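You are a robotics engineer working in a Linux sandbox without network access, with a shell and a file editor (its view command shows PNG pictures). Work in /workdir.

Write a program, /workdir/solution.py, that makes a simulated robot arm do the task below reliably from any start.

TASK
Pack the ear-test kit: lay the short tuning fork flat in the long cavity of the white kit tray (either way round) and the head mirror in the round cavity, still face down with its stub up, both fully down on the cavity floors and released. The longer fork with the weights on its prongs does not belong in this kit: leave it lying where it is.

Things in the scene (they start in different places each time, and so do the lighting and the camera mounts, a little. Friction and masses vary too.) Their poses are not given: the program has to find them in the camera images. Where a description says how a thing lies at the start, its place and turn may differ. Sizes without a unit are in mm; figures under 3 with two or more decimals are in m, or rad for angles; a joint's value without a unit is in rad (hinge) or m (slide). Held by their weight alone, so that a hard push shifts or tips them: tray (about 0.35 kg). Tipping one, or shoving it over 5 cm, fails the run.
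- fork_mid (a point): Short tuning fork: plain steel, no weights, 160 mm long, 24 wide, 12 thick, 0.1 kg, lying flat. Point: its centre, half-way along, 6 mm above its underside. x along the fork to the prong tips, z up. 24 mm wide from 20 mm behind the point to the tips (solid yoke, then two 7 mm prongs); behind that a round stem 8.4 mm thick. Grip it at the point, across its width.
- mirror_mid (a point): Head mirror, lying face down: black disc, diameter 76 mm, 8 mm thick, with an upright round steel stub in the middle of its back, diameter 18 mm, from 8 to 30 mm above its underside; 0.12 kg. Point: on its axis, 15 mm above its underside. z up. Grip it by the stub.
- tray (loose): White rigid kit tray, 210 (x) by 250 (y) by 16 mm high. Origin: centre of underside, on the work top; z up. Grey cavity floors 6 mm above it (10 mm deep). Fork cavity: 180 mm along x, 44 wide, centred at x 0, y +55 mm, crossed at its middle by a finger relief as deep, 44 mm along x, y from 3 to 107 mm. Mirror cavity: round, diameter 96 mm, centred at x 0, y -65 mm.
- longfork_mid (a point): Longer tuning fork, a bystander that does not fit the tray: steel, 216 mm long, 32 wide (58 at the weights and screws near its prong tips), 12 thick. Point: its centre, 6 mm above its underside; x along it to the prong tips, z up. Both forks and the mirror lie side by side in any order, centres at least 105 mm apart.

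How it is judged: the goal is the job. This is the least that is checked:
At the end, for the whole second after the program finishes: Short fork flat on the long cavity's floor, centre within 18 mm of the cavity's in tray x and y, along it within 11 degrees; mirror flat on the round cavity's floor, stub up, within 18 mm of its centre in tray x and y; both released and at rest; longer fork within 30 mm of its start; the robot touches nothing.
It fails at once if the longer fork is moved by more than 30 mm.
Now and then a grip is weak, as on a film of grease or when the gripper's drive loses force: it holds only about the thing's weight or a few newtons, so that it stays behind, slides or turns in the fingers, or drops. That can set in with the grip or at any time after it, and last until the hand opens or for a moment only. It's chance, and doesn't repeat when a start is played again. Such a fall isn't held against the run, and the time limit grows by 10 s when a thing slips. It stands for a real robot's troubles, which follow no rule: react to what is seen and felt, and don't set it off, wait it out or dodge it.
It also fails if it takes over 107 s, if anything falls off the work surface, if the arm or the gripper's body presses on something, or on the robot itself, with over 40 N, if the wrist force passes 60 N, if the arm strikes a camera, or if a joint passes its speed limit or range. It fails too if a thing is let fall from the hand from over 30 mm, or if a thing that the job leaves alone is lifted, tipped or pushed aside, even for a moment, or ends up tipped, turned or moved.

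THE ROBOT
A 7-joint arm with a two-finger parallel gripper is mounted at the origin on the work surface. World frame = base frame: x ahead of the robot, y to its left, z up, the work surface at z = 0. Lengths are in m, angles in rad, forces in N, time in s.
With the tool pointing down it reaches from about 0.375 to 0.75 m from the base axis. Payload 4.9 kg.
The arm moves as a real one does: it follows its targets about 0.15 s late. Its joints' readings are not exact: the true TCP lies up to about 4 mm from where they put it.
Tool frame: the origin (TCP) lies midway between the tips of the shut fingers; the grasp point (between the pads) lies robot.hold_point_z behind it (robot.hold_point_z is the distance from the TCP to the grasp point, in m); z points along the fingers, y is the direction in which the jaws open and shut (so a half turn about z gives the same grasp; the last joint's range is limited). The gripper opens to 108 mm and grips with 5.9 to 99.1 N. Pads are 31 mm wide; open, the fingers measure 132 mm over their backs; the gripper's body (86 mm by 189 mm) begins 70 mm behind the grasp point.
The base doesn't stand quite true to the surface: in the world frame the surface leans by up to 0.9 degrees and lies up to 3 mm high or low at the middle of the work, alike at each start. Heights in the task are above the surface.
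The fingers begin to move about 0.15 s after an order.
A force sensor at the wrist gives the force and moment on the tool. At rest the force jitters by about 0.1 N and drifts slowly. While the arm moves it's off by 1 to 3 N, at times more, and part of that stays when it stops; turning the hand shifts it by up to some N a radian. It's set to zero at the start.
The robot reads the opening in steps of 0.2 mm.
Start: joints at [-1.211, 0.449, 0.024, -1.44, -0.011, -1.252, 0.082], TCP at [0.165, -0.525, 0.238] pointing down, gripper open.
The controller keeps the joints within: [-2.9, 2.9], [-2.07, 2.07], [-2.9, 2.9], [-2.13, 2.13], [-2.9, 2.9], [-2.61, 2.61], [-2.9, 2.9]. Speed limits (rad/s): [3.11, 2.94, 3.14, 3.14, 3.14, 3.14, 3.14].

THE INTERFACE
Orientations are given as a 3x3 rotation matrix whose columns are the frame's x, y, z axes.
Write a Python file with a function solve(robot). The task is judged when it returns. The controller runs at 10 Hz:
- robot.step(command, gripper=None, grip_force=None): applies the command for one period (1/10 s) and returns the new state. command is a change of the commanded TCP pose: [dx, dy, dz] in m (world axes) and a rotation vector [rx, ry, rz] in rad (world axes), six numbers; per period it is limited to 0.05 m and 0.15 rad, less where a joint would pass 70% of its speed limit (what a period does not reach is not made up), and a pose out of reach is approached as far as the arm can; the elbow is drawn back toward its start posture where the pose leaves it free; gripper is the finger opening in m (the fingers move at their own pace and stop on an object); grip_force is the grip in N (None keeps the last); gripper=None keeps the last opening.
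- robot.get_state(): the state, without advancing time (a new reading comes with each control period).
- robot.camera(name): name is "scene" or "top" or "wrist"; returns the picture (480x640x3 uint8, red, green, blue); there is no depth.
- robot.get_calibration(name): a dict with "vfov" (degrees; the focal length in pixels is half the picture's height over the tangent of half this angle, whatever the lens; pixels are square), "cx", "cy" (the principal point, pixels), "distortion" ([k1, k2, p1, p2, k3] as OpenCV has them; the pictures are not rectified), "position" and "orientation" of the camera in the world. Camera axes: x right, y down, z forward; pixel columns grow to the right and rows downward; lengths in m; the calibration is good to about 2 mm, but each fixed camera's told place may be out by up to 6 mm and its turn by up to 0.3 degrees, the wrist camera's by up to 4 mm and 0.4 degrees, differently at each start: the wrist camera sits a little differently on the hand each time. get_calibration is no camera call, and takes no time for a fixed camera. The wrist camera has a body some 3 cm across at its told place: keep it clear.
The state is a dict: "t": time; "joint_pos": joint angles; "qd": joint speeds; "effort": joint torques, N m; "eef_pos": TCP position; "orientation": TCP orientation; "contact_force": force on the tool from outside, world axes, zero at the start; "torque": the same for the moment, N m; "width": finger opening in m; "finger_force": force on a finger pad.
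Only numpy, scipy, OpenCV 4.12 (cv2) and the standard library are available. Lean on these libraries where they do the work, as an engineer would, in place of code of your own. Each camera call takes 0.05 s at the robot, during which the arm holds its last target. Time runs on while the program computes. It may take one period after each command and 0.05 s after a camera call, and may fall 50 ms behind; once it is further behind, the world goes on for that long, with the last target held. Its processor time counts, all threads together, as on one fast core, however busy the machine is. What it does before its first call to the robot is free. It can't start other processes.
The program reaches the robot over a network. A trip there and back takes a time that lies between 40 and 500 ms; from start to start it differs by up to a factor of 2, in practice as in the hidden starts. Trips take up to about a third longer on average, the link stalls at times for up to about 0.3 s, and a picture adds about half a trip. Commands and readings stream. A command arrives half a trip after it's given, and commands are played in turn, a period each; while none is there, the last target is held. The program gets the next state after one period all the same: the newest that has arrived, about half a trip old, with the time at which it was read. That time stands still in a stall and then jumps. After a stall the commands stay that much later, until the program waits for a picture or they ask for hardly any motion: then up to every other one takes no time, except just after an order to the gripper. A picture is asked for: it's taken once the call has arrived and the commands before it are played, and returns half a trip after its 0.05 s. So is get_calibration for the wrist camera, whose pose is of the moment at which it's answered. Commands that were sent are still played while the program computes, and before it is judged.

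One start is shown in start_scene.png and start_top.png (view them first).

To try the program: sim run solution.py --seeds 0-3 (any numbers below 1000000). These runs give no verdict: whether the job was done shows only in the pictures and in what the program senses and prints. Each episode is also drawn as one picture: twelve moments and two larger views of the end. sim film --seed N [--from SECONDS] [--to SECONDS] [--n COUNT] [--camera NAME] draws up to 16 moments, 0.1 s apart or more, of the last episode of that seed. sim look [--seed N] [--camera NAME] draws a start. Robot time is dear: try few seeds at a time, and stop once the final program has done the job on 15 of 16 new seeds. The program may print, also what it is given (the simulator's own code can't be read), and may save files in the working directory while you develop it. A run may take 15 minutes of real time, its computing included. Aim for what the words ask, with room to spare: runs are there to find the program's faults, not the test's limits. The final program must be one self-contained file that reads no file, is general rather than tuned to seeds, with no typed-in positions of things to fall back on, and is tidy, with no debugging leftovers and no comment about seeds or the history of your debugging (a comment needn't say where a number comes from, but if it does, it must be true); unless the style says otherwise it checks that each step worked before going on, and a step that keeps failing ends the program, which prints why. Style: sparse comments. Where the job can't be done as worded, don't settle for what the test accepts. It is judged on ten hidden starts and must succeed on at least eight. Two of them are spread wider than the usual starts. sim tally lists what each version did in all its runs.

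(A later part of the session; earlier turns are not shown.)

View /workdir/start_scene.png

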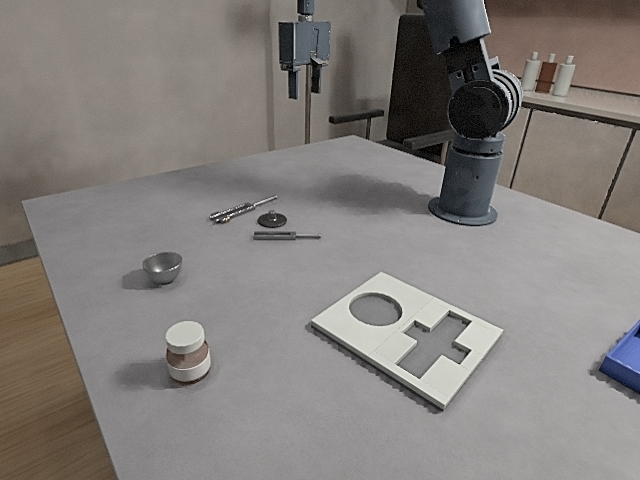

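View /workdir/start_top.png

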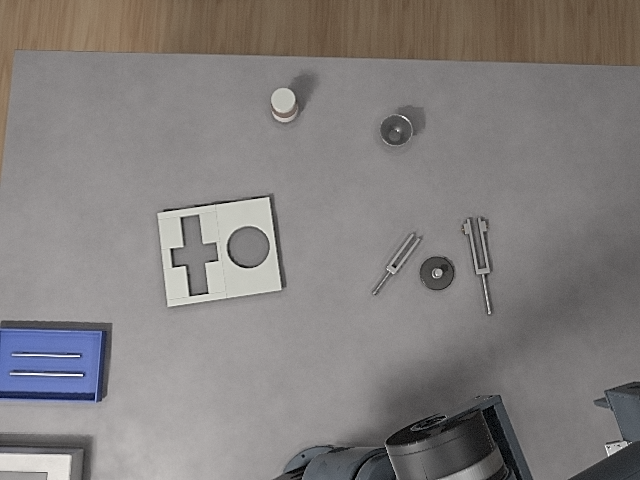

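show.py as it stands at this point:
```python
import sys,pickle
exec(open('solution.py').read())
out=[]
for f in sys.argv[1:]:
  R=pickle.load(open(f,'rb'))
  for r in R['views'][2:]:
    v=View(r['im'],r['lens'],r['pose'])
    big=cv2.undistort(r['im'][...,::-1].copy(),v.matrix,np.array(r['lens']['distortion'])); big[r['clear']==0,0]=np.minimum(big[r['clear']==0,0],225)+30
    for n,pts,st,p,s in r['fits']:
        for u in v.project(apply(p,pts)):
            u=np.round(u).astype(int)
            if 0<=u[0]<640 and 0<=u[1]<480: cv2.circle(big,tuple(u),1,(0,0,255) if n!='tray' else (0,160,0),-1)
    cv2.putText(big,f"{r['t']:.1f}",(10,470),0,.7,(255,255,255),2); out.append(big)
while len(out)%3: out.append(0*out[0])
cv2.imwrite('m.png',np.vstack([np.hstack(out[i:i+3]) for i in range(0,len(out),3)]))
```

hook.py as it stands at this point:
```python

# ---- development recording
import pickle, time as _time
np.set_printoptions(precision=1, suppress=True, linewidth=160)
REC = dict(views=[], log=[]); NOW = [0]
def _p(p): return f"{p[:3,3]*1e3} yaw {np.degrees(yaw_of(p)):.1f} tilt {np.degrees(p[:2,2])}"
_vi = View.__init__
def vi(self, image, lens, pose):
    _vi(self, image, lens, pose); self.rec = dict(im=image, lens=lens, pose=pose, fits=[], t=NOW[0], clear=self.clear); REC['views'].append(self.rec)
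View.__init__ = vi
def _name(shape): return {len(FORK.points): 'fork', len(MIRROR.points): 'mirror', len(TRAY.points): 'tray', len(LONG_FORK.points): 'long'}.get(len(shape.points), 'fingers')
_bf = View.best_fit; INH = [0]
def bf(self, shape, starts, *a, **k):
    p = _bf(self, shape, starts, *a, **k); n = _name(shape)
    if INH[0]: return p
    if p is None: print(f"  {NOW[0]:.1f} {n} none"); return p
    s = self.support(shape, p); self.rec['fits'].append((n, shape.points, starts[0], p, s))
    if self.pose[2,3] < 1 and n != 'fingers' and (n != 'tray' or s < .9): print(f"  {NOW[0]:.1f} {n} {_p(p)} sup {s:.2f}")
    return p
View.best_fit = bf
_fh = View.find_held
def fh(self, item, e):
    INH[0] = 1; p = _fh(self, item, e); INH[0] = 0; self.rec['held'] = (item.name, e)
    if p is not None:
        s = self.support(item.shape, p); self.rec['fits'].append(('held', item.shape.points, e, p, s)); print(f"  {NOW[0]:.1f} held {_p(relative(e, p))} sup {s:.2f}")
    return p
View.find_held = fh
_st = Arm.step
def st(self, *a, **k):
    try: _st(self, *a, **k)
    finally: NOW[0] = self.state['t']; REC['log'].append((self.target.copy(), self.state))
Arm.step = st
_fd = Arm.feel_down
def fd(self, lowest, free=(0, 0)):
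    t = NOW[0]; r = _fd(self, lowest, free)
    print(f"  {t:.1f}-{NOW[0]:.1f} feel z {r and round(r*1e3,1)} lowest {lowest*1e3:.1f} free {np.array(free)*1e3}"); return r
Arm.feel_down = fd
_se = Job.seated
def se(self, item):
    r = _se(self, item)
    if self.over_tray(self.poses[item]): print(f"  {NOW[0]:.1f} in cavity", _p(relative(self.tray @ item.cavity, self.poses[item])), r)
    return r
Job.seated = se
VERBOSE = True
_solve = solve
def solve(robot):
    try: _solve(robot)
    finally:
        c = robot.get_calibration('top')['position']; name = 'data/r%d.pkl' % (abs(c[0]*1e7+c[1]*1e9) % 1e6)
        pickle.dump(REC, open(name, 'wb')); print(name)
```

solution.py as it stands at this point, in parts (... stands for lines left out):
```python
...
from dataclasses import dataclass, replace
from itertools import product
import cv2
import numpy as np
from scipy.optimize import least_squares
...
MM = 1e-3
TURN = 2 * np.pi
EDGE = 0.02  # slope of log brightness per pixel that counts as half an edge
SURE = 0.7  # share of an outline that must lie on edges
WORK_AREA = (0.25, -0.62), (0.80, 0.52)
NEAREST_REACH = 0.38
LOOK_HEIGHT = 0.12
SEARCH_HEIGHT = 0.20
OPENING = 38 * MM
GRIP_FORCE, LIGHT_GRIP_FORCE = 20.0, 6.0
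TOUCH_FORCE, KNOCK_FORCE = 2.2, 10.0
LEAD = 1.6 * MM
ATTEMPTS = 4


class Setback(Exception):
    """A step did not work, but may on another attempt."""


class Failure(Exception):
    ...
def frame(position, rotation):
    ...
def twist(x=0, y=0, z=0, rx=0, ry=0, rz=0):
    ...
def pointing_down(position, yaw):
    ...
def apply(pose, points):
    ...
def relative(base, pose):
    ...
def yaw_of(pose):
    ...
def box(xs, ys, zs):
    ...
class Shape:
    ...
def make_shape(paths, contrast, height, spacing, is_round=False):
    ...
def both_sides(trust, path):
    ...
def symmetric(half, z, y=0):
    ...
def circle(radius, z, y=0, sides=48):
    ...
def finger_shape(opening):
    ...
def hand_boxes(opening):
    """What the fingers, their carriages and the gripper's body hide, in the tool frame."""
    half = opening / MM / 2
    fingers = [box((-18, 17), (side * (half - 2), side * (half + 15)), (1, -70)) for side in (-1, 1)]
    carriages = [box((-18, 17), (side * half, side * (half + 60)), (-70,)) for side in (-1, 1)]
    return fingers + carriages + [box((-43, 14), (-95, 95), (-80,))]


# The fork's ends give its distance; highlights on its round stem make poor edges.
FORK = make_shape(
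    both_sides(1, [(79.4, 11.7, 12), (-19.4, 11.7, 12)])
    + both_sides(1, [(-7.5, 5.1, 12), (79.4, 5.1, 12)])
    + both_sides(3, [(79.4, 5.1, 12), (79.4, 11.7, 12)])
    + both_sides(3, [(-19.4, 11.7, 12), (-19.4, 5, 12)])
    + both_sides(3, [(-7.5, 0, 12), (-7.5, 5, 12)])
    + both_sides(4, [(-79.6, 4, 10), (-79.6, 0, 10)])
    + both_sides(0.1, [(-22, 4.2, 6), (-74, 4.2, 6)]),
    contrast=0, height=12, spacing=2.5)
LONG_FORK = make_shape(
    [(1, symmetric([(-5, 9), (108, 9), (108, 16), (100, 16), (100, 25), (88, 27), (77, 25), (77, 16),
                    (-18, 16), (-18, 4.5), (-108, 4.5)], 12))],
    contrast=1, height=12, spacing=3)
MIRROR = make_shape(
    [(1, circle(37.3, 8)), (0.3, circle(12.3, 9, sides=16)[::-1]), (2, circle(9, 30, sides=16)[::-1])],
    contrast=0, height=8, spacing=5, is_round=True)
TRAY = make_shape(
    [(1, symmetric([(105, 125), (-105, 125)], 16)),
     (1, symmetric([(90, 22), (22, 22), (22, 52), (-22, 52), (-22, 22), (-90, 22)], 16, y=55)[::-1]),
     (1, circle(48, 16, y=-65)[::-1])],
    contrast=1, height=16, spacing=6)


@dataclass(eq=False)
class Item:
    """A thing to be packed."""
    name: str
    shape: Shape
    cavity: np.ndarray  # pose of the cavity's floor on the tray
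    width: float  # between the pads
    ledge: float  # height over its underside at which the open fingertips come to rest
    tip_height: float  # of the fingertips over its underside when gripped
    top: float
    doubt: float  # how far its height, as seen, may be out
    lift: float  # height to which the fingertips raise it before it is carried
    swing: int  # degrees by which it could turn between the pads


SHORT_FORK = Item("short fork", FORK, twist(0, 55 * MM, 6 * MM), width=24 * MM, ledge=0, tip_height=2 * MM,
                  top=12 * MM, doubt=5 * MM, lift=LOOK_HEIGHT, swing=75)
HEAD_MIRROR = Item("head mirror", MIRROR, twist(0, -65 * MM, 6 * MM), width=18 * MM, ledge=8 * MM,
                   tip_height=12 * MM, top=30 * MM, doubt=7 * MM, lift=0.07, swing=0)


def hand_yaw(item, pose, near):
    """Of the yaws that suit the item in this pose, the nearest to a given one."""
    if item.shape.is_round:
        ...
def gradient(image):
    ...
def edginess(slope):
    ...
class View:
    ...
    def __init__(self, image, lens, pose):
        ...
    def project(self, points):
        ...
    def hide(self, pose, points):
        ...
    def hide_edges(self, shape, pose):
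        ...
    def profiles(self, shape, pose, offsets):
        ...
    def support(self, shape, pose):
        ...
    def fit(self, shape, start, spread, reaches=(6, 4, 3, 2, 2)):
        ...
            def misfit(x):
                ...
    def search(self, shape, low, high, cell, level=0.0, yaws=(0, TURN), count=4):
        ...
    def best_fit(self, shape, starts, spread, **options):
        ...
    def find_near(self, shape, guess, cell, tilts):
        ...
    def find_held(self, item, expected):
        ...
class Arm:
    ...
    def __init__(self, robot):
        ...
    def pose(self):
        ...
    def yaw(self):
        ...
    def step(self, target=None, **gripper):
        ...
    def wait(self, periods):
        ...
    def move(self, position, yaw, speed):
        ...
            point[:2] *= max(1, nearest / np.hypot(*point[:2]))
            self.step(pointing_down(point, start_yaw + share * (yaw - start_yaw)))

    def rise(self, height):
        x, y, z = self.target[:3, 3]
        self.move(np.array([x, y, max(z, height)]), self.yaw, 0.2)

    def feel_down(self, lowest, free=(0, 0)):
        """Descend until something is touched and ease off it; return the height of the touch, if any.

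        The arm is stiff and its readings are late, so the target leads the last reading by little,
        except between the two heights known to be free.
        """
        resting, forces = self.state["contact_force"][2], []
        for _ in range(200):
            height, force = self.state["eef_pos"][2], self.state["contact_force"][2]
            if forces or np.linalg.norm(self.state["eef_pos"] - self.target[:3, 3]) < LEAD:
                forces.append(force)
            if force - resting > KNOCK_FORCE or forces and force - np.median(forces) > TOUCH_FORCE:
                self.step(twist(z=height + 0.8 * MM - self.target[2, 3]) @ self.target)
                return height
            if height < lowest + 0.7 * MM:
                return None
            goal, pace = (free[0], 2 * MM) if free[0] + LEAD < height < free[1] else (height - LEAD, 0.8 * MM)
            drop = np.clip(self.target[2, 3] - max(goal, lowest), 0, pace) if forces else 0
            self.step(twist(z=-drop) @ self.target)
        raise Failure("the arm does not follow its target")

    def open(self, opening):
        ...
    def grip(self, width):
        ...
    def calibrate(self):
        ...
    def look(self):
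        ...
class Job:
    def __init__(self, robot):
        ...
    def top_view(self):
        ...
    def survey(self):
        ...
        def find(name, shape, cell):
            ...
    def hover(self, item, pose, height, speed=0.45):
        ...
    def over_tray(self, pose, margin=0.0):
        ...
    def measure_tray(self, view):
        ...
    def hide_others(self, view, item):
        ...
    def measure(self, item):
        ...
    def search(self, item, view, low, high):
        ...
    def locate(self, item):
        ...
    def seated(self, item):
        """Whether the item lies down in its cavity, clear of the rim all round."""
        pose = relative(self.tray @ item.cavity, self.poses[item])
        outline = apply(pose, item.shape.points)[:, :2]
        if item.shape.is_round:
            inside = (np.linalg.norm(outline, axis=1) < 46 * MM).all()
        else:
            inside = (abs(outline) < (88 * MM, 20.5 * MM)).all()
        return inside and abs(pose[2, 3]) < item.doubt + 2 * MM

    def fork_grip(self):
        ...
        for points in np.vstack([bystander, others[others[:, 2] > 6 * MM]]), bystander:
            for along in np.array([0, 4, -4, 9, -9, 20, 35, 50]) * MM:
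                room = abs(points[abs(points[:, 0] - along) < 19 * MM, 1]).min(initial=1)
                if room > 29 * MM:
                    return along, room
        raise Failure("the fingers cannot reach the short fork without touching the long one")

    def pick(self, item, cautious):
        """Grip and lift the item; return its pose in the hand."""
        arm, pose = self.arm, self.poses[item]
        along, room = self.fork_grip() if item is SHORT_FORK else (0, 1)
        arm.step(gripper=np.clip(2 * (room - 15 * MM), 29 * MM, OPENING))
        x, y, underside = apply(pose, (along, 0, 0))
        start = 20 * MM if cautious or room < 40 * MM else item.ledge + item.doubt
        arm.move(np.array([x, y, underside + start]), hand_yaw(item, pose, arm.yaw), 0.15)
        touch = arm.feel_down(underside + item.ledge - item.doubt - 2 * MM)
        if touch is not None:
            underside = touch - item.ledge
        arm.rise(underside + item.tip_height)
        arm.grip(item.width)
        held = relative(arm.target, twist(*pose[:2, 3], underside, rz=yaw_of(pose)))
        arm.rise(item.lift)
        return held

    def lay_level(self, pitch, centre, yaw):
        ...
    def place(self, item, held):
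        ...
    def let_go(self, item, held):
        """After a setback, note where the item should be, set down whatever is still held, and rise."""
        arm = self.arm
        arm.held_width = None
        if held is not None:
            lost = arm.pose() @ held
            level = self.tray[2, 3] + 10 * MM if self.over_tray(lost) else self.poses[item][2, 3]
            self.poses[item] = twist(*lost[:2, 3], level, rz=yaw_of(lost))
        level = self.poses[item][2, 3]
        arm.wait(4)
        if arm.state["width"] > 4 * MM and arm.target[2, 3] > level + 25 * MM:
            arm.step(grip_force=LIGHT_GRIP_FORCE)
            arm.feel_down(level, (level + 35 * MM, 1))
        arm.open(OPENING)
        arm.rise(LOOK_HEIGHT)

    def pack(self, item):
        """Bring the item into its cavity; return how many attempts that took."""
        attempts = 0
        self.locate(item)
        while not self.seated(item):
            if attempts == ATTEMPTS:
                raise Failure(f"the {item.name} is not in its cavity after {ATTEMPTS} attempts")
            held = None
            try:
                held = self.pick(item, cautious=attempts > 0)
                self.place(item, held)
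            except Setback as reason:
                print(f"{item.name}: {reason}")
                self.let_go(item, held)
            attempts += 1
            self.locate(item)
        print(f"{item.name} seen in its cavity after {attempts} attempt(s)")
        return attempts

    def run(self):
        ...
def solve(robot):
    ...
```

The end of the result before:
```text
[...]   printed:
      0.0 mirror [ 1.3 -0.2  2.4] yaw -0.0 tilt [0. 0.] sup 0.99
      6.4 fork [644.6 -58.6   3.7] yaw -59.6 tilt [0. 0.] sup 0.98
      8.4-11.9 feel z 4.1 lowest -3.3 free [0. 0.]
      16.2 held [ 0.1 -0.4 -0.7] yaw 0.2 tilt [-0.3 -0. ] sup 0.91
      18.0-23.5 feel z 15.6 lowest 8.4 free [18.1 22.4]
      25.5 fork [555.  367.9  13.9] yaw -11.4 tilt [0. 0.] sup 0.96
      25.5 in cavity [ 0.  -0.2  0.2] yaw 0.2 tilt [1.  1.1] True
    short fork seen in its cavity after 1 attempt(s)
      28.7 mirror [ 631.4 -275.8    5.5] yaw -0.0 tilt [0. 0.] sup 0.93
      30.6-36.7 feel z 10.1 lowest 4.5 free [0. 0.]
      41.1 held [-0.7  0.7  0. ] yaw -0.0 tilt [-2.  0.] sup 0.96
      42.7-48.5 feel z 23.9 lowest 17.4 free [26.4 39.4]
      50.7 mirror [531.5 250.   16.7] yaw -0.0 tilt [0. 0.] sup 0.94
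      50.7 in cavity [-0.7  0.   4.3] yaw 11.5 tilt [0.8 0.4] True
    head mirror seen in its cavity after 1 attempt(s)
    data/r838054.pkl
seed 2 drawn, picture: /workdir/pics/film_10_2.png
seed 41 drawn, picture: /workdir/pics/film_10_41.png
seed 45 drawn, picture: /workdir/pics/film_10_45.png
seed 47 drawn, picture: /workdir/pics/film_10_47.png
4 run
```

```bash
cd /workdir; cat > lg.py <<'E'
import pickle,numpy as np,sys
np.set_printoptions(precision=1,suppress=True)
for T,s in pickle.load(open(f'data/{sys.argv[1]}.pkl','rb'))['log']:
    if float(sys.argv[2])<s['t']<float(sys.argv[3]): print(round(s['t'],2),T[:3,3]*1e3,s['eef_pos']*1e3,s['contact_force'],s['torque']*100,round(s['width']*1e3,1),round(s['finger_force'],1))
E
python3 lg.py r431867 21.5 24.3; echo; python3 lg.py r508071 21.3 30; python3 show.py data/r431867.pkl data/r331877.pkl
```

View /workdir/pics/film_10_41.png

View /workdir/m.png

```text
21.67 [654.  336.3  21.8] [654.  336.1  22.7] [-0.  -0.6 -1. ] [ 2.5 -3.2  0.1] 23.8 20.0
21.77 [654.  336.3  21.1] [654.  336.1  22.6] [ 0.1 -0.7 -0.8] [ 2.1 -2.3 -0.4] 23.8 20.0
21.87 [654.  336.3  21. ] [654.  336.2  22.5] [ 0.1 -0.7 -0.9] [ 2.2 -2.9  1.4] 23.8 20.0
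21.94 [654.  336.3  20.9] [654.1 336.2  22.5] [ 0.3 -0.6 -0.9] [ 1.6 -3.8  0.3] 23.8 20.0
22.04 [654.  336.3  20.9] [654.1 336.2  22.4] [ 0.  -0.5 -1. ] [ 3.8 -3.   0.8] 23.8 20.0
22.16 [654.  336.3  20.8] [654.  336.2  22.3] [ 0.1 -0.7 -1. ] [ 2.  -3.5 -0.2] 23.8 20.0
22.25 [654.  336.3  20.7] [654.1 336.2  22.1] [ 0.1 -0.7 -1. ] [ 1.7 -3.   0.9] 23.8 20.0
22.35 [654.  336.3  20.5] [654.1 336.2  21.7] [ 0.2 -0.8 -0.9] [ 1.4 -3.5 -0.5] 23.8 20.0
22.45 [654.  336.3  20.1] [654.1 336.1  21.2] [ 0.3 -0.9 -1.1] [ 1.8 -4.1  1.2] 23.8 20.0
22.55 [654.  336.3  18.1] [654.  336.1  21. ] [ 0.2 -0.8 -1.1] [ 1.3 -3.5 -0. ] 23.8 20.0
22.65 [654.  336.3  16.6] [654.  336.1  21. ] [ 0.  -0.8 -1.3] [ 0.9 -3.   1.3] 23.8 20.0
22.77 [654.  336.3  16.6] [654.1 336.1  20.9] [ 0.  -1.  -1.3] [ 1.9 -3.3  1. ] 23.8 20.0
22.87 [654.  336.3  16.6] [654.1 336.2  20.7] [ 0.1 -0.7 -1.1] [ 1.  -3.4  0.8] 23.8 20.0
22.91 [654.  336.3  16.6] [654.  336.2  20.7] [ 0.1 -0.8 -1.2] [ 0.6 -2.5  1.3] 23.8 20.0
23.01 [654.  336.3  16.6] [654.2 336.2  20.2] [ 0.2 -0.9 -1.1] [ 1.5 -3.1  0.6] 23.8 20.0
23.17 [654.  336.3  16.6] [654.5 336.3  18.6] [-0.7 -1.2  3.3] [-8.2 47.4  2.9] 23.8 20.0
23.25 [654.  336.3  19.4] [654.6 336.3  17.8] [-0.2 -0.7  3.2] [-3.8 29.3  1.7] 23.8 20.0
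23.35 [654.  336.3  19.4] [654.7 336.3  17.3] [ 0.9 -0.7  3.5] [-0.2 13.8  0.5] 23.8 20.0
23.41 [654.  336.3  19.4] [654.7 336.3  17.3] [ 1.2 -0.5  3.8] [ 1.1  9.4 -0.7] 23.8 20.0
23.51 [654.  336.3  19.4] [654.6 336.3  17.2] [ 1.3 -0.6  3.8] [1.5 5.4 0.3] 23.8 20.0
23.64 [654.  336.3  19.4] [654.4 336.2  17. ] [ 1.5 -0.5  3.8] [0.6 4.4 0.8] 23.8 20.0
23.77 [654.  336.3  19.4] [653.9 336.1  17. ] [ 1.2 -0.4  3. ] [ 5.5  3.  -0.7] 23.8 20.0
23.87 [654.  336.3  19.4] [653.1 335.9  17.3] [ 0.1 -0.9 -0.6] [ 1.2 -1.5  0.6] 23.8 20.0
23.94 [654.  336.3  19.4] [653.  335.9  17.7] [ 0.  -0.8 -1.3] [ 0.9 -2.6  0.6] 23.8 20.0
24.04 [654.  336.3  19.4] [653.4 336.   18.4] [ 0.2 -0.5 -0.2] [ 2.  -2.   0.8] 30.0 0.0
24.13 [654.  336.3  19.4] [653.7 336.1  19. ] [ 0.1 -0.7 -0.1] [ 0.2 -2.6  0.9] 36.7 0.0
24.24 [654.  336.3  23.8] [653.9 336.1  19.3] [-0.  -0.4 -0.1] [ 1.  -0.6  1.9] 37.8 0.0

21.34 [540.1 265.9  27.5] [542.2 266.6 105.5] [-0.   0.5 -0.4] [ 2.3 -1.1  0. ] 23.8 20.0
21.44 [540.1 265.9  27.5] [541.7 266.2  93.5] [-0.2  0.  -0.9] [ 2.5 -0.7  0.7] 23.8 20.0
21.52 [540.1 265.9  27.5] [541.4 266.   82.4] [ 0.1  0.6 -1.2] [ 2.2 -0.5 -1.3] 23.8 20.0
21.62 [540.1 265.9  27.5] [540.9 265.9  68.7] [-0.5  0.8 -1.2] [ 4.2 -1.3 -0. ] 23.8 20.0
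21.71 [540.1 265.9  27.5] [540.6 265.8  57.7] [-0.4  0.2 -0.9] [ 2.6 -0.1 -0.2] 23.8 20.0
21.72 [540.1 265.9  27.5] [540.6 265.8  56.6] [-0.7 -0.1 -0.5] [ 2.9 -0.3  0.6] 23.8 20.0
21.82 [540.1 265.9  27.5] [540.3 265.7  44.8] [ 0.5 -0.1 -1.6] [ 3.8 -1.2  0.2] 23.8 20.0
21.92 [540.1 265.9  27.5] [540.  265.6  35.6] [ 0.4  0.  -1.2] [ 3.2 -0.9 -0.7] 23.8 20.0
22.12 [540.1 265.9  27.5] [540.  265.7  28. ] [ 0.2  0.5 -0.8] [ 4.  -0.4  0.6] 23.8 20.0
22.19 [540.1 265.9  26.7] [540.1 265.7  27.6] [-0.   0.5 -1.1] [ 2.8 -1.4 -0.2] 23.8 20.0
22.29 [540.1 265.9  26. ] [540.  265.7  27.3] [ 0.1  0.6 -1. ] [ 3.2 -0.3  0.4] 23.8 20.0
22.44 [540.1 265.9  25.7] [540.1 265.8  27.5] [-0.   0.1 -1.1] [ 2.9 -1.2  0.7] 23.8 20.0
22.54 [540.1 265.9  25.7] [540.1 265.8  27.6] [-0.   0.1 -1. ] [ 2.9 -1.1  1. ] 23.8 20.0
22.57 [540.1 265.9  25.7] [540.1 265.8  27.6] [-0.   0.3 -1. ] [ 4.6 -0.  -0.3] 23.8 20.0
22.61 [540.1 265.9  25.7] [540.1 265.8  27.6] [-0.1  0.3 -1. ] [ 3.8 -0.3 -0.8] 23.8 20.0
22.71 [540.1 265.9  25.7] [540.1 265.8  27.6] [-0.1  0.3 -1. ] [ 2.4 -0.2  0.8] 23.8 20.0
22.94 [540.1 265.9  25.7] [540.2 265.8  27.2] [ 0.   0.3 -1. ] [ 3.1 -0.2 -0. ] 23.8 20.0
23.03 [540.1 265.9  25.6] [540.2 265.8  26.8] [ 0.   0.3 -1. ] [ 2.  -0.4 -0.3] 23.8 20.0
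23.13 [540.1 265.9  25.2] [540.2 265.8  26.4] [-0.2  0.3 -0.8] [ 3.  -1.2 -0.5] 23.8 20.0
23.23 [540.1 265.9  24.8] [540.2 265.7  26.1] [ 0.1  0.3 -0.8] [ 3.3 -0.9 -1. ] 23.8 20.0
23.32 [540.1 265.9  24.5] [540.  265.7  25.7] [-0.1  0.4 -1.1] [ 2.7 -1.1 -0.9] 23.8 20.0
23.43 [540.1 265.9  24.1] [540.  265.7  25.6] [-0.2  0.3 -1. ] [2.8 0.7 0.7] 23.8 20.0
23.43 [540.1 265.9  24. ] [540.  265.7  25.6] [-0.1  0.4 -1. ] [ 2.8 -0.7 -1.1] 23.8 20.0
23.49 [540.1 265.9  24. ] [540.  265.7  25.7] [-0.2  0.3 -0.8] [ 2.4 -0.2 -0.3] 23.8 20.0
23.59 [540.1 265.9  24. ] [540.1 265.7  25.8] [ 0.1  0.4 -0.7] [ 3.9 -1.8 -1. ] 23.8 20.0
23.84 [540.1 265.9  24. ] [540.1 265.8  25.7] [-0.2  0.3 -0.7] [ 2.5 -0.4 -0.3] 23.8 20.0
23.94 [540.1 265.9  24. ] [540.1 265.8  25.4] [-0.2  0.1 -0.8] [ 2.8 -0.4 -0.3] 23.8 20.0
24.04 [540.1 265.9  23.8] [540.1 265.8  25. ] [-0.2  0.4 -0.8] [3.5 0.3 0.9] 23.8 20.0
24.14 [540.1 265.9  23.4] [540.1 265.8  24.7] [ 0.1  0.6 -0.7] [ 2.8 -0.1 -0.6] 23.8 20.0
24.24 [540.1 265.9  23.1] [540.1 265.8  24.4] [ 0.1  0.5 -0.8] [2.5 1.  0.5] 23.8 20.0
24.32 [540.1 265.9  22.8] [540.1 265.8  24.2] [-0.   0.5 -0.8] [ 2.8  0.2 -0.9] 23.8 20.0
24.43 [540.1 265.9  22.6] [540.  265.7  24. ] [-0.   0.4 -0.8] [ 2.7 -0.1 -0.5] 23.8 20.0
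24.52 [540.1 265.9  22.4] [540.1 265.8  24. ] [-0.   0.3 -0.9] [ 2.5 -0.7 -1.2] 23.8 20.0
24.62 [540.1 265.9  22.4] [540.1 265.7  24.1] [ 0.2  0.4 -0.6] [ 2.  -0.5 -0. ] 23.8 20.0
24.73 [540.1 265.9  22.4] [540.1 265.8  24.1] [ 0.   0.4 -0.8] [ 2.9 -0.2  0.2] 23.8 20.0
24.73 [540.1 265.9  22.4] [540.1 265.8  24.1] [ 0.   0.4 -0.8] [ 2.9 -0.2  0.2] 23.8 20.0
24.77 [540.1 265.9  22.4] [540.1 265.8  24. ] [ 0.1  0.4 -0.7] [ 3.1 -1.2  0.2] 23.8 20.0
24.88 [540.1 265.9  22.4] [540.1 265.8  23.8] [ 0.1  0.3 -0.6] [ 2.6  0.8 -0.7] 23.8 20.0
25.06 [540.1 265.9  22.2] [540.2 265.8  23.4] [ 0.   0.2 -0.9] [ 2.8 -0.1 -0.1] 23.8 20.0
25.2 [540.1 265.9  21.8] [540.2 265.8  23.1] [ 0.   0.4 -1.1] [ 3.3 -1.  -0.4] 23.8 20.0
25.3 [540.1 265.9  21.5] [540.2 265.8  22.9] [ 0.1  0.4 -1.2] [ 3.2 -1.6  0.4] 23.8 20.0
25.42 [540.1 265.9  21.3] [540.2 265.8  22.7] [ 0.   0.3 -1.2] [ 2.2 -0.1 -0.3] 23.8 20.0
25.52 [540.1 265.9  21.1] [540.1 265.8  22.5] [-0.   0.3 -1.1] [ 4.  -0.1 -0.8] 23.8 20.0
25.62 [540.1 265.9  20.9] [540.  265.7  22.4] [-0.1  0.4 -1. ] [ 3.6 -0.5 -0. ] 23.8 20.0
25.73 [540.1 265.9  18.9] [540.  265.7  22.2] [-0.1  0.3 -1.1] [ 3.1 -0.8  0.3] 23.8 20.0
25.8 [540.1 265.9  17.5] [540.  265.7  22.2] [-0.   0.3 -0.9] [ 2.7 -0.6 -0.5] 23.8 20.0
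25.88 [540.1 265.9  17.5] [540.  265.7  22.2] [ 0.1  0.3 -1. ] [ 2.4 -0.9 -0. ] 23.8 20.0
25.98 [540.1 265.9  17.5] [540.1 265.7  22.1] [ 0.   0.3 -1.1] [2.3 1.1 0.7] 23.8 20.0
26.05 [540.1 265.9  17.5] [540.1 265.8  22. ] [ 0.2  0.4 -0.8] [ 1.7 -1.   0.4] 23.8 20.0
26.15 [540.1 265.9  17.5] [540.2 265.8  21.8] [ 0.1  0.3 -1.1] [ 2.1  0.1 -0.2] 23.8 20.0
26.33 [540.1 265.9  17.5] [540.2 265.8  21.6] [-0.1  0.3 -0.9] [2.5 0.6 0.3] 23.8 20.0
26.37 [540.1 265.9  17.5] [540.2 265.8  21.5] [-0.1  0.1 -1.2] [2.9 0.3 0.4] 23.8 20.0
26.53 [540.1 265.9  17.5] [540.4 265.9  20. ] [-0.   0.1 -1.1] [ 3.3 -0.3 -0. ] 23.8 20.0
26.63 [540.1 265.9  17.5] [540.1 265.8  18.3] [-0.1  0.1 -1.2] [ 3.3  0.9 -0.8] 23.8 20.0
26.69 [540.1 265.9  16.7] [540.  265.7  17.8] [-0.1  0.1 -1.2] [ 3.2 -0.3 -1. ] 23.8 20.0
26.79 [540.1 265.9  16.2] [540.1 265.7  17.6] [-0.3 -0.  -1. ] [ 3.   0.3 -0.4] 23.8 20.0
26.93 [540.1 265.9  16. ] [540.1 265.7  17.5] [-0.3  0.  -0.9] [ 3.   0.5 -0.8] 23.8 20.0
27.02 [540.1 265.9  15.9] [540.  265.7  17.4] [-0.2 -0.  -1.1] [2.9 0.7 0.6] 23.8 20.0
27.14 [540.1 265.9  15.8] [540.  265.7  17.3] [-0.2  0.1 -1.1] [ 3.5 -0.5 -0.8] 23.8 20.0
27.24 [540.1 265.9  15.7] [539.9 265.7  17.2] [-0.2  0.1 -1.2] [ 3.3  0.6 -0.1] 23.8 20.0
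27.3 [540.1 265.9  15.6] [539.9 265.7  17.1] [-0.2  0.  -1. ] [ 2.6 -0.7 -1. ] 23.8 20.0
27.3 [540.1 265.9  15.5] [539.9 265.7  17.1] [-0.2  0.  -1. ] [ 2.6 -0.7 -1. ] 23.8 20.0
27.38 [540.1 265.9  15.5] [540.  265.7  17. ] [-0.4  0.1 -1.1] [ 3.8 -0.9 -0.4] 23.8 20.0
27.48 [540.1 265.9  15.4] [540.2 265.8  16.9] [-0.1  0.1 -1.1] [ 3.6 -0.4  0.3] 23.8 20.0
27.71 [540.1 265.9  15.3] [540.3 265.9  16.6] [-0.1  0.1 -0.9] [ 3.5 -1.4 -1.2] 23.8 20.0
27.84 [540.1 265.9  15. ] [540.2 265.8  16.2] [-0.3  0.2 -1.2] [ 2.4  0.3 -1.1] 23.8 20.0
27.94 [540.1 265.9  14.6] [540.2 265.8  15.9] [-0.2  0.2 -1.1] [ 3.1 -1.1 -0.9] 23.8 20.0
27.95 [540.1 265.9  14.3] [540.2 265.8  15.9] [-0.2  0.3 -0.9] [ 2.9 -0.1  0.7] 23.8 20.0
28.02 [540.1 265.9  14.3] [540.1 265.8  15.8] [-0.   0.2 -1. ] [ 3.3 -1.   0.2] 23.8 20.0
28.12 [540.1 265.9  14.2] [540.1 265.8  15.7] [-0.1  0.3 -1.1] [ 3.3  0.6 -0.3] 23.8 20.0
28.26 [540.1 265.9  14.1] [540.1 265.8  15.6] [-0.   0.3 -1. ] [ 3.6 -0.8  0.1] 23.8 20.0
28.36 [540.1 265.9  14. ] [540.1 265.8  15.6] [-0.1  0.3 -1.1] [ 3.2 -1.3  0. ] 23.8 20.0
28.53 [540.1 265.9  14. ] [540.1 265.8  15.2] [ 0.1  0.3 -1. ] [ 3.9 -0.3 -0.1] 23.8 20.0
28.62 [540.1 265.9  13.6] [540.1 265.8  14.9] [ 0.1  0.3 -1.1] [ 4.  -0.6 -0.4] 23.8 20.0
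28.73 [540.1 265.9  13.3] [540.1 265.7  14.6] [ 0.3  0.2 -0.7] [ 2.9  0.2 -0.4] 23.8 20.0
28.81 [540.1 265.9  13. ] [540.1 265.7  14.5] [ 0.2  0.1 -0.1] [ 4.3  6.5 -0.8] 23.8 20.0
28.88 [540.1 265.9  12.9] [540.1 265.8  14.5] [0.  0.2 0.2] [ 3.9  9.7 -0.3] 23.8 20.0
28.98 [540.1 265.9  12.9] [540.1 265.8  14.4] [-0.2  0.   1.4] [ 3.9 18.2  1. ] 23.8 20.0
29.06 [540.1 265.9  15.2] [540.1 265.8  14.4] [-0.6  0.1  2.5] [ 2.9 26.4  0.3] 23.8 20.0
29.16 [540.1 265.9  15.2] [540.1 265.7  14.4] [-0.7 -0.1  4. ] [ 3.1 35.   1.3] 23.8 20.0
29.32 [540.1 265.9  15.2] [540.1 265.7  14.3] [-2.1 -0.3  7.9] [ 0.7 63.   1.5] 23.8 20.0
29.43 [540.1 265.9  15.2] [540.1 265.7  14.3] [-3.1 -0.5 11.9] [-0.2 89.7  3.1] 23.8 20.0
29.54 [540.1 265.9  15.2] [540.1 265.7  14.3] [-4.2 -0.4 14.9] [ -1.5 108.7   1.9] 23.8 20.0
29.64 [540.1 265.9  15.2] [540.2 265.8  14.3] [-3.8 -0.7 14.4] [-3.9 99.6  3.6] 23.8 20.0
29.74 [540.1 265.9  15.2] [540.2 265.7  14.3] [-4.5 -0.8 16.4] [ -5.2 117.6   3.4] 23.8 20.0
29.84 [540.1 265.9  15.2] [540.2 265.8  14.4] [-1.2 -0.3  3.8] [-4.5 34.8  2.1] 23.8 20.0
29.93 [540.1 265.9  15.2] [540.2 265.8  14.4] [-0.1  0.   3.1] [ 5.8 14.   1.5] 23.8 20.0
```

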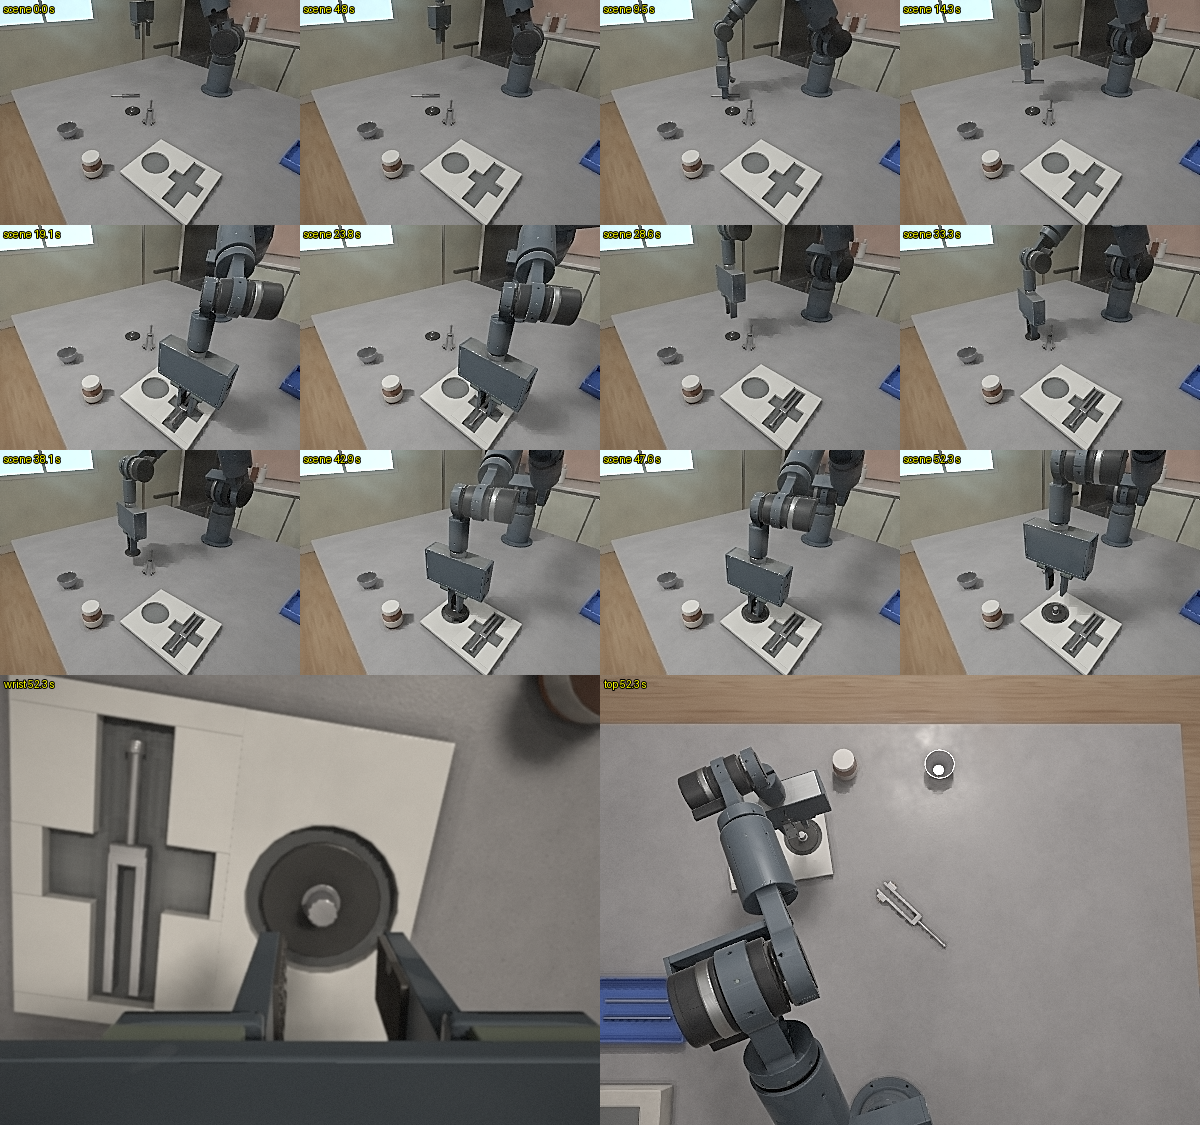

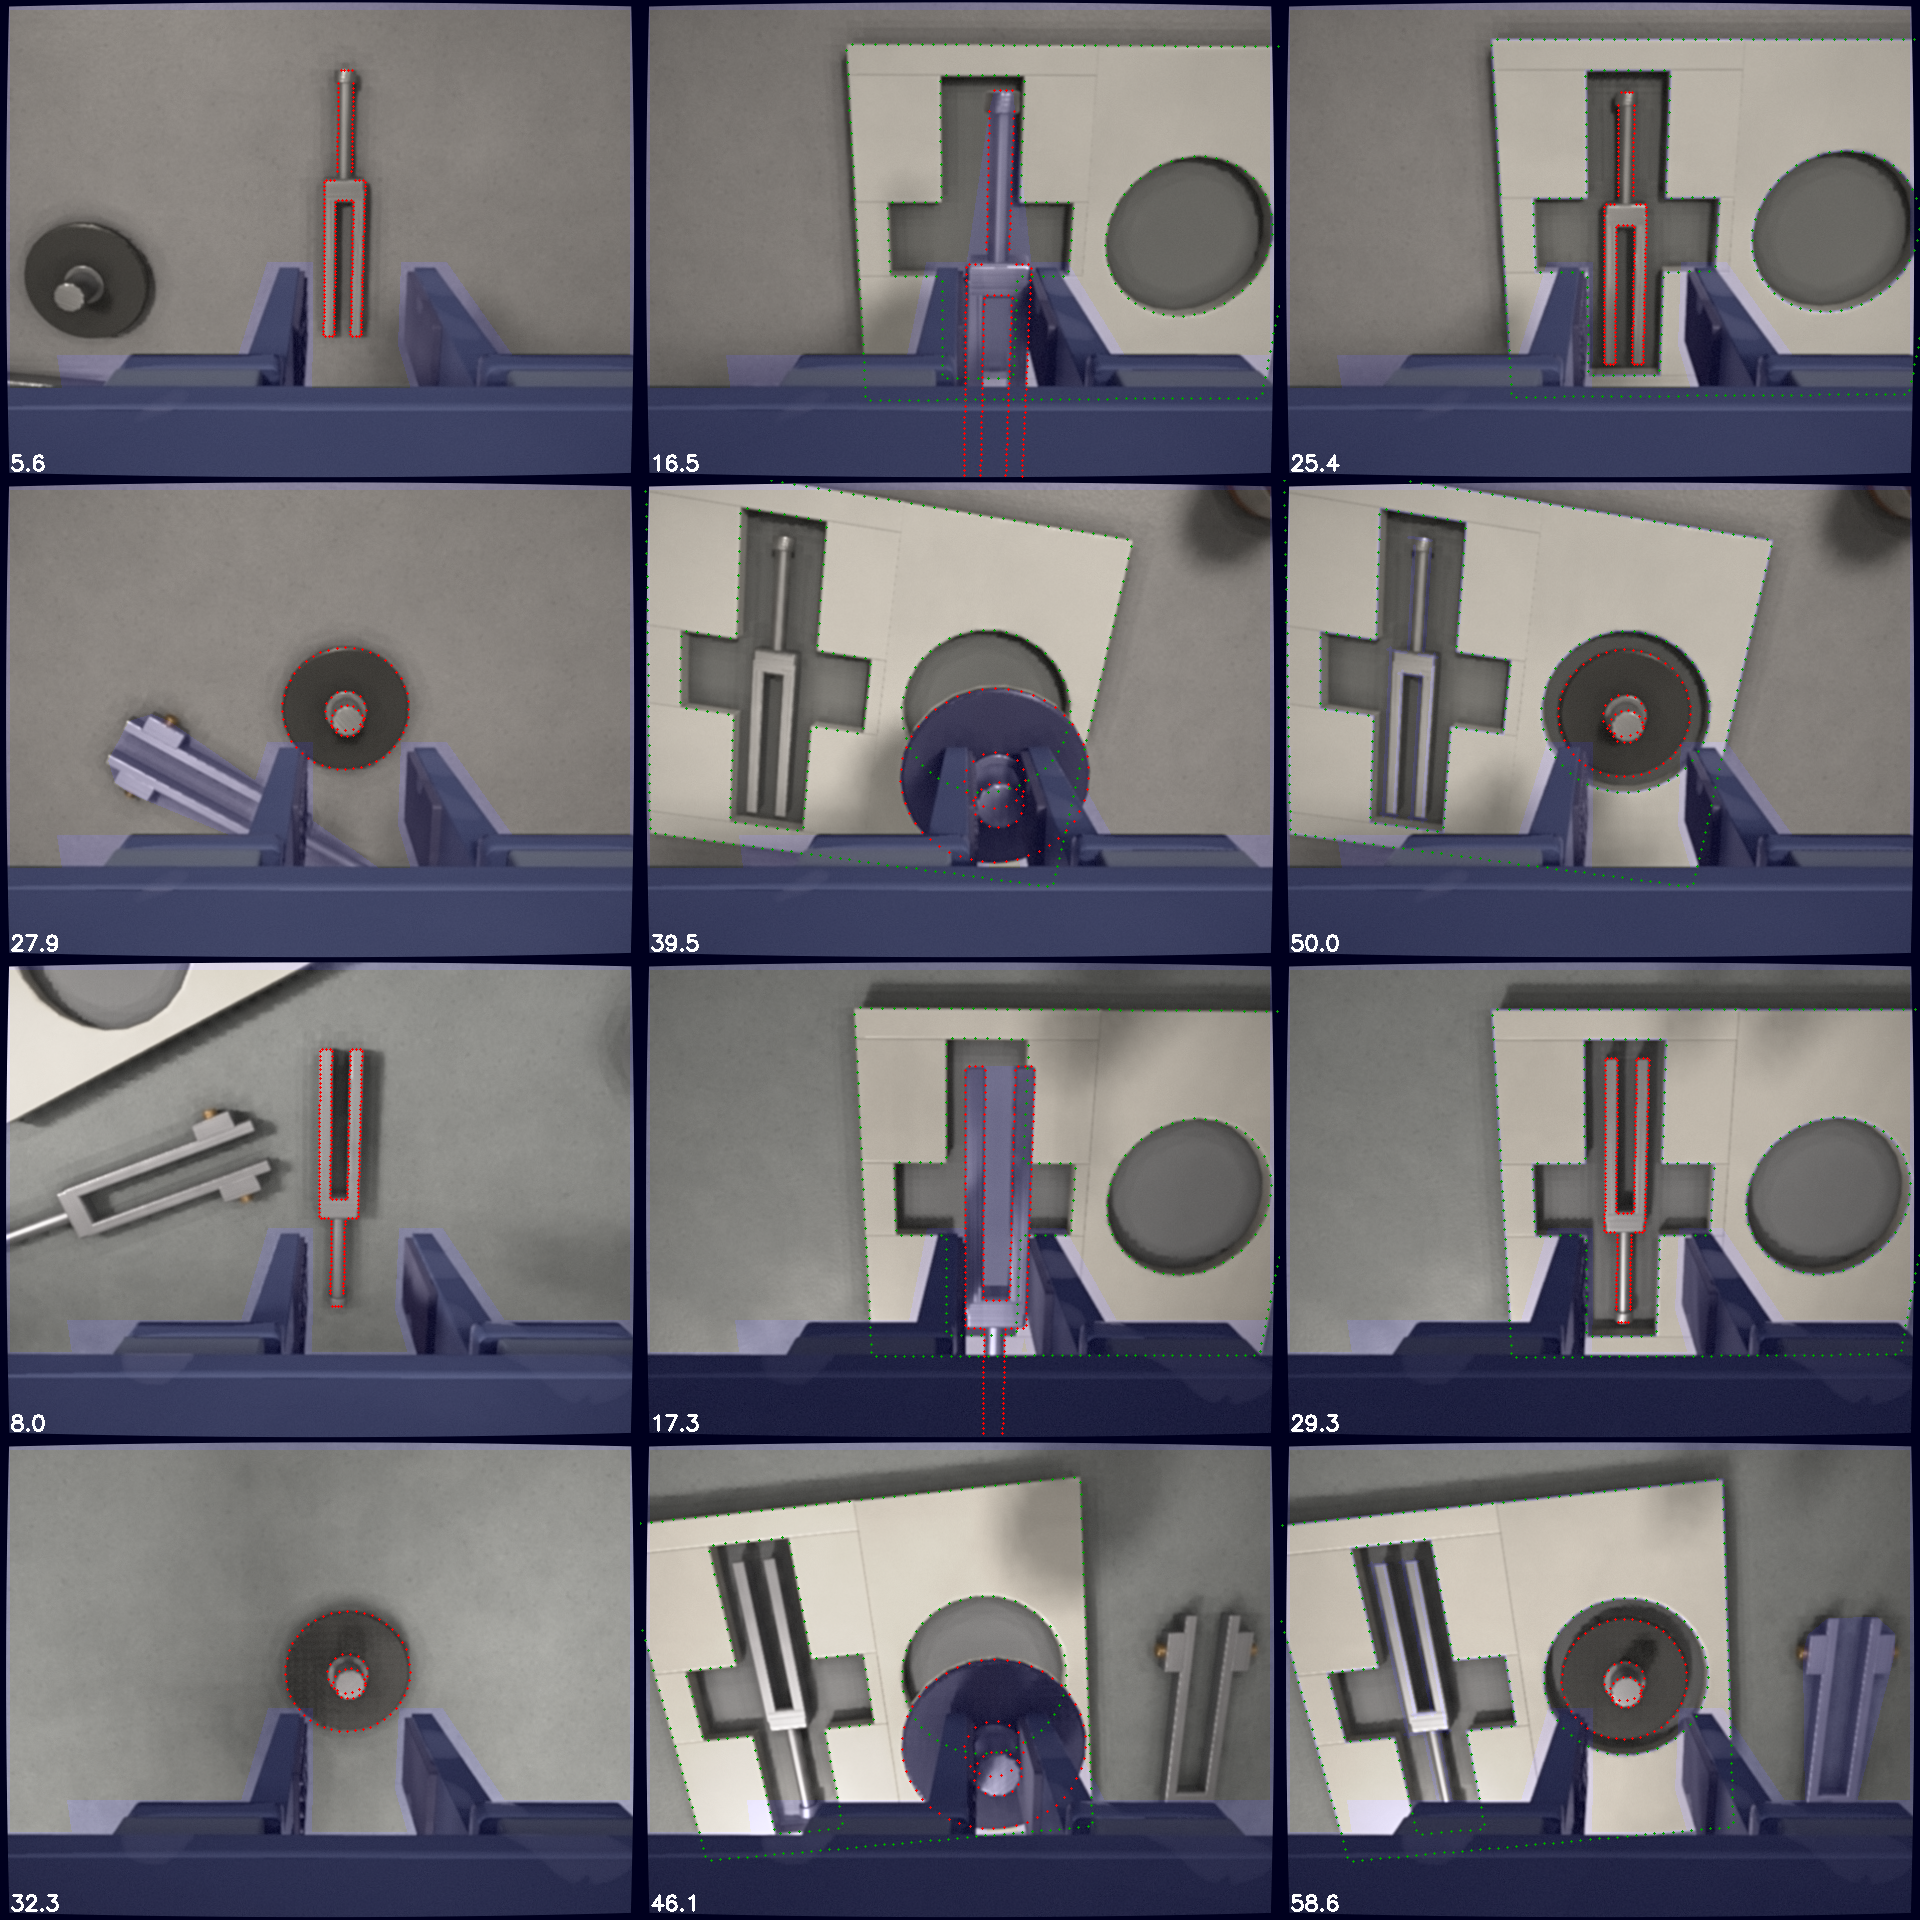

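```bash
cd /workdir; python3 - <<'E'
s=open('solution.py').read()
def rep(a,b):
    global s
    assert s.count(a)==1,a; s=s.replace(a,b)
rep("    doubt: float  # how far its height, as seen, may be out\n","")
rep("doubt=5 * MM, ","");rep("doubt=7 * MM, ","")
rep("LEAD = 1.6 * MM\n","LEAD = 1.8 * MM  # of the target over the last reading, when feeling for a surface\nHEIGHT_DOUBT = 5 * MM  # of a height measured in one picture\n")
rep("abs(pose[2, 3]) < item.doubt + 2 * MM","abs(pose[2, 3]) < 2 * HEIGHT_DOUBT")
rep('''        start = 20 * MM if cautious or room < 40 * MM else item.ledge + item.doubt
        arm.move(np.array([x, y, underside + start]), hand_yaw(item, pose, arm.yaw), 0.15)
        touch = arm.feel_down(underside + item.ledge - item.doubt - 2 * MM)
''','''        margin = 19 * MM if room < 36 * MM else 13 * MM if may_lean else HEIGHT_DOUBT
        arm.move(np.array([x, y, underside + item.ledge + margin]), hand_yaw(item, pose, arm.yaw), 0.15)
        touch = arm.feel_down(underside + item.ledge - HEIGHT_DOUBT - 3 * MM)
''')
rep("def pick(self, item, cautious)","def pick(self, item, may_lean)")
rep("cautious=attempts > 0","may_lean=attempts > 0")
rep("free=(0, 0)):","free=(np.inf, np.inf)):")
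rep('''        except between the two heights known to be free.
''','''        except between two heights known to be free. Above the lower one, only a knock stops it.
''')
rep('''            if force - resting > KNOCK_FORCE or forces and force - np.median(forces) > TOUCH_FORCE:
''','''            touched = forces and height < free[0] and force - np.median(forces) > TOUCH_FORCE
            if touched or force - resting > KNOCK_FORCE:
''')
rep("(level + 35 * MM, 1))","(level + 35 * MM, np.inf))")
open('solution.py','w').write(s)
h=open('hook.py').read()
h=h.replace("def fd(self, lowest, free=(0, 0))","def fd(self, lowest, free=(np.inf, np.inf))")
open('hook.py','w').write(h)
E
cat > fault.py <<'E'

# ---- development fault injection: FAULTS maps an item's name to a list of faults, one per attempt
_place = Job.place
def place(self, item, held):
    arm = self.arm; todo = FAULTS.get(item.name, [])
    f = todo.pop(0) if todo else None
    if f and f[0] == 'drop':
        spot = (self.tray @ twist(*np.array(f[1]) * MM, rz=np.radians(f[2])))
        arm.move(np.r_[spot[:2, 3], f[3]], yaw_of(spot), 0.3); arm.wait(3)
        self.robot.step(np.zeros(6), gripper=item.width + 0.006)
        for _ in range(4): self.robot.step(np.zeros(6))
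        self.robot.step(np.zeros(6), gripper=0.0)
        for _ in range(4): self.robot.step(np.zeros(6))
        print('  INJECTED drop', f)
    if f and f[0] == 'pitch':
        p = self.poses[item]; sg = np.sign(held[0, 0]); a = np.radians(f[1]); top = arm.target.copy()
        arm.move(np.r_[top[:2, 3], p[2, 3] + 0.022], arm.yaw, 0.2); arm.step(grip_force=6.0); base = arm.target.copy()
        for u in np.linspace(0, 1, 25): arm.step(base @ twist(z=-.004) @ twist(ry=sg * u * (a + .25)) @ twist(z=.004))
        arm.wait(3); arm.step(grip_force=20.0); arm.wait(4); t0 = arm.target.copy()
        for u in np.linspace(0, 1, 8): arm.step(twist(z=u * .1) @ t0)
        t0 = twist(z=.1) @ base
        for u in np.linspace(1, 0, 14): arm.step(t0 @ twist(z=-.004) @ twist(ry=sg * u * (a + .25)) @ twist(z=.004))
        print('  INJECTED pitch', f, sg)
    return _place(self, item, held)
Job.place = place
E
mk(){ (cat solution.py hook.py; echo "FAULTS = $1"; cat fault.py) > dev.py; }
mk "{'short fork':[('drop',(10,20,0),35,.11)],'head mirror':[('drop',(15,-85,0),0,.08)]}"; sim run dev.py --seeds 3
mk "{'short fork':[('pitch',50)],'head mirror':[('drop',(-20,-150,0),0,.07)]}"; sim run dev.py --seeds 5
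```

```text
seed 3: stopped at 107.01 s: out of time (107.01 s, 3.41 s of it while the program computed)
  peaks (forces smoothed over 0.04 s; joint_speed as a share of its limit): {'wrist_N': 24.97, 'joint_speed': 0.32}
  printed:
      0.0 mirror [ 0.   0.1 -1.4] yaw -0.2 tilt [0. 0.] sup 0.99
      7.3 fork [ 497.8 -419.3   -2.5] yaw 34.9 tilt [0. 0.] sup 0.89
      9.6-12.4 feel z -0.0 lowest -10.5 free [inf inf]
      INJECTED drop ('drop', (10, 20, 0), 35, 0.11)
    short fork: it slipped from the grip
      19.1-35.2 feel z 21.5 lowest 7.5 free [42.5  inf]
      37.4 fork none
      39.6 fork [603.8 178.9  11.3] yaw 1.6 tilt [0. 0.] sup 0.96
      42.0 fork [603.9 178.6  10.7] yaw 1.6 tilt [0. 0.] sup 0.96
      42.0 in cavity [-10.2   9.1  -1.7] yaw -0.0 tilt [0.7 0.8] False
      44.2-51.9 feel z 12.1 lowest 2.7 free [inf inf]
      54.2 held [-0.3  0.2 -0.9] yaw -0.5 tilt [-0.4  0. ] sup 0.88
      56.4-64.4 feel z 13.3 lowest 7.4 free [17.2 21.4]
      66.6 fork [610.1 170.   10.2] yaw 1.7 tilt [0. 0.] sup 0.95
      66.6 in cavity [-3.7 -0.1 -1.1] yaw 0.1 tilt [1.  0.8] True
    short fork seen in its cavity after 2 attempt(s)
      69.0 mirror [ 520.1 -145.2   -1.1] yaw -0.0 tilt [0. 0.] sup 0.91
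      71.2-73.5 feel z 10.5 lowest -1.1 free [inf inf]
      INJECTED drop ('drop', (15, -85, 0), 0, 0.08)
    head mirror: it slipped from the grip
      78.2-87.1 feel z 40.5 lowest 14.7 free [49.7  inf]
      89.1 mirror [625.8  58.9  22.5] yaw -0.0 tilt [0. 0.] sup 0.93
      89.1 in cavity [7.3 6.5 9.8] yaw -1.8 tilt [1.  0.1] False
      91.2-103.2 feel z None lowest 22.5 free [inf inf]
      105.3 held [-1.5  0.6 -7.7] yaw -0.0 tilt [-2.  0.] sup 0.93
seed 3 drawn, picture: /workdir/pics/film_11_3.png
1 run
seed 5: stopped at 47.19 s: the force at the wrist passed 60 N (47.19 s, 2.7 s of it while the program computed)
  peaks (forces smoothed over 0.04 s; joint_speed as a share of its limit): {'wrist_N': 61.63, 'joint_speed': 0.44}
  printed:
      0.0 mirror [2.6 1.1 1.9] yaw 0.0 tilt [0. 0.] sup 0.99
      5.7 fork [ 531.3 -305.7    0.6] yaw -26.4 tilt [0. 0.] sup 0.97
      7.7-10.8 feel z 1.2 lowest -7.4 free [inf inf]
    short fork: it slipped from the grip
      16.8 fork [ 531.3 -305.5    0.2] yaw -27.6 tilt [0. 0.] sup 0.97
      18.8-21.6 feel z 3.5 lowest -7.8 free [inf inf]
      26.4 held [-1.   0.3 -0.8] yaw -0.4 tilt [ 3. -0.] sup 0.89
      28.4-32.0 feel z 14.2 lowest 7.6 free [17.4 21.6]
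      34.1 fork [560.4 210.8  11. ] yaw -7.3 tilt [0. 0.] sup 0.98
      34.1 in cavity [-0.2  0.2 -0.9] yaw -0.3 tilt [1.5 0.5] True
    short fork seen in its cavity after 2 attempt(s)
      36.3 mirror [ 554.3 -115.7   -0.2] yaw 0.0 tilt [0. 0.] sup 0.94
      38.2-39.0 feel z 12.7 lowest -0.2 free [inf inf]
      INJECTED drop ('drop', (-20, -150, 0), 0, 0.07)
    head mirror: it slipped from the grip
      44.8 mirror [515.9   6.9   4.5] yaw 0.0 tilt [0. 0.] sup 0.82
seed 5 drawn, picture: /workdir/pics/film_12_5.png
1 run
```

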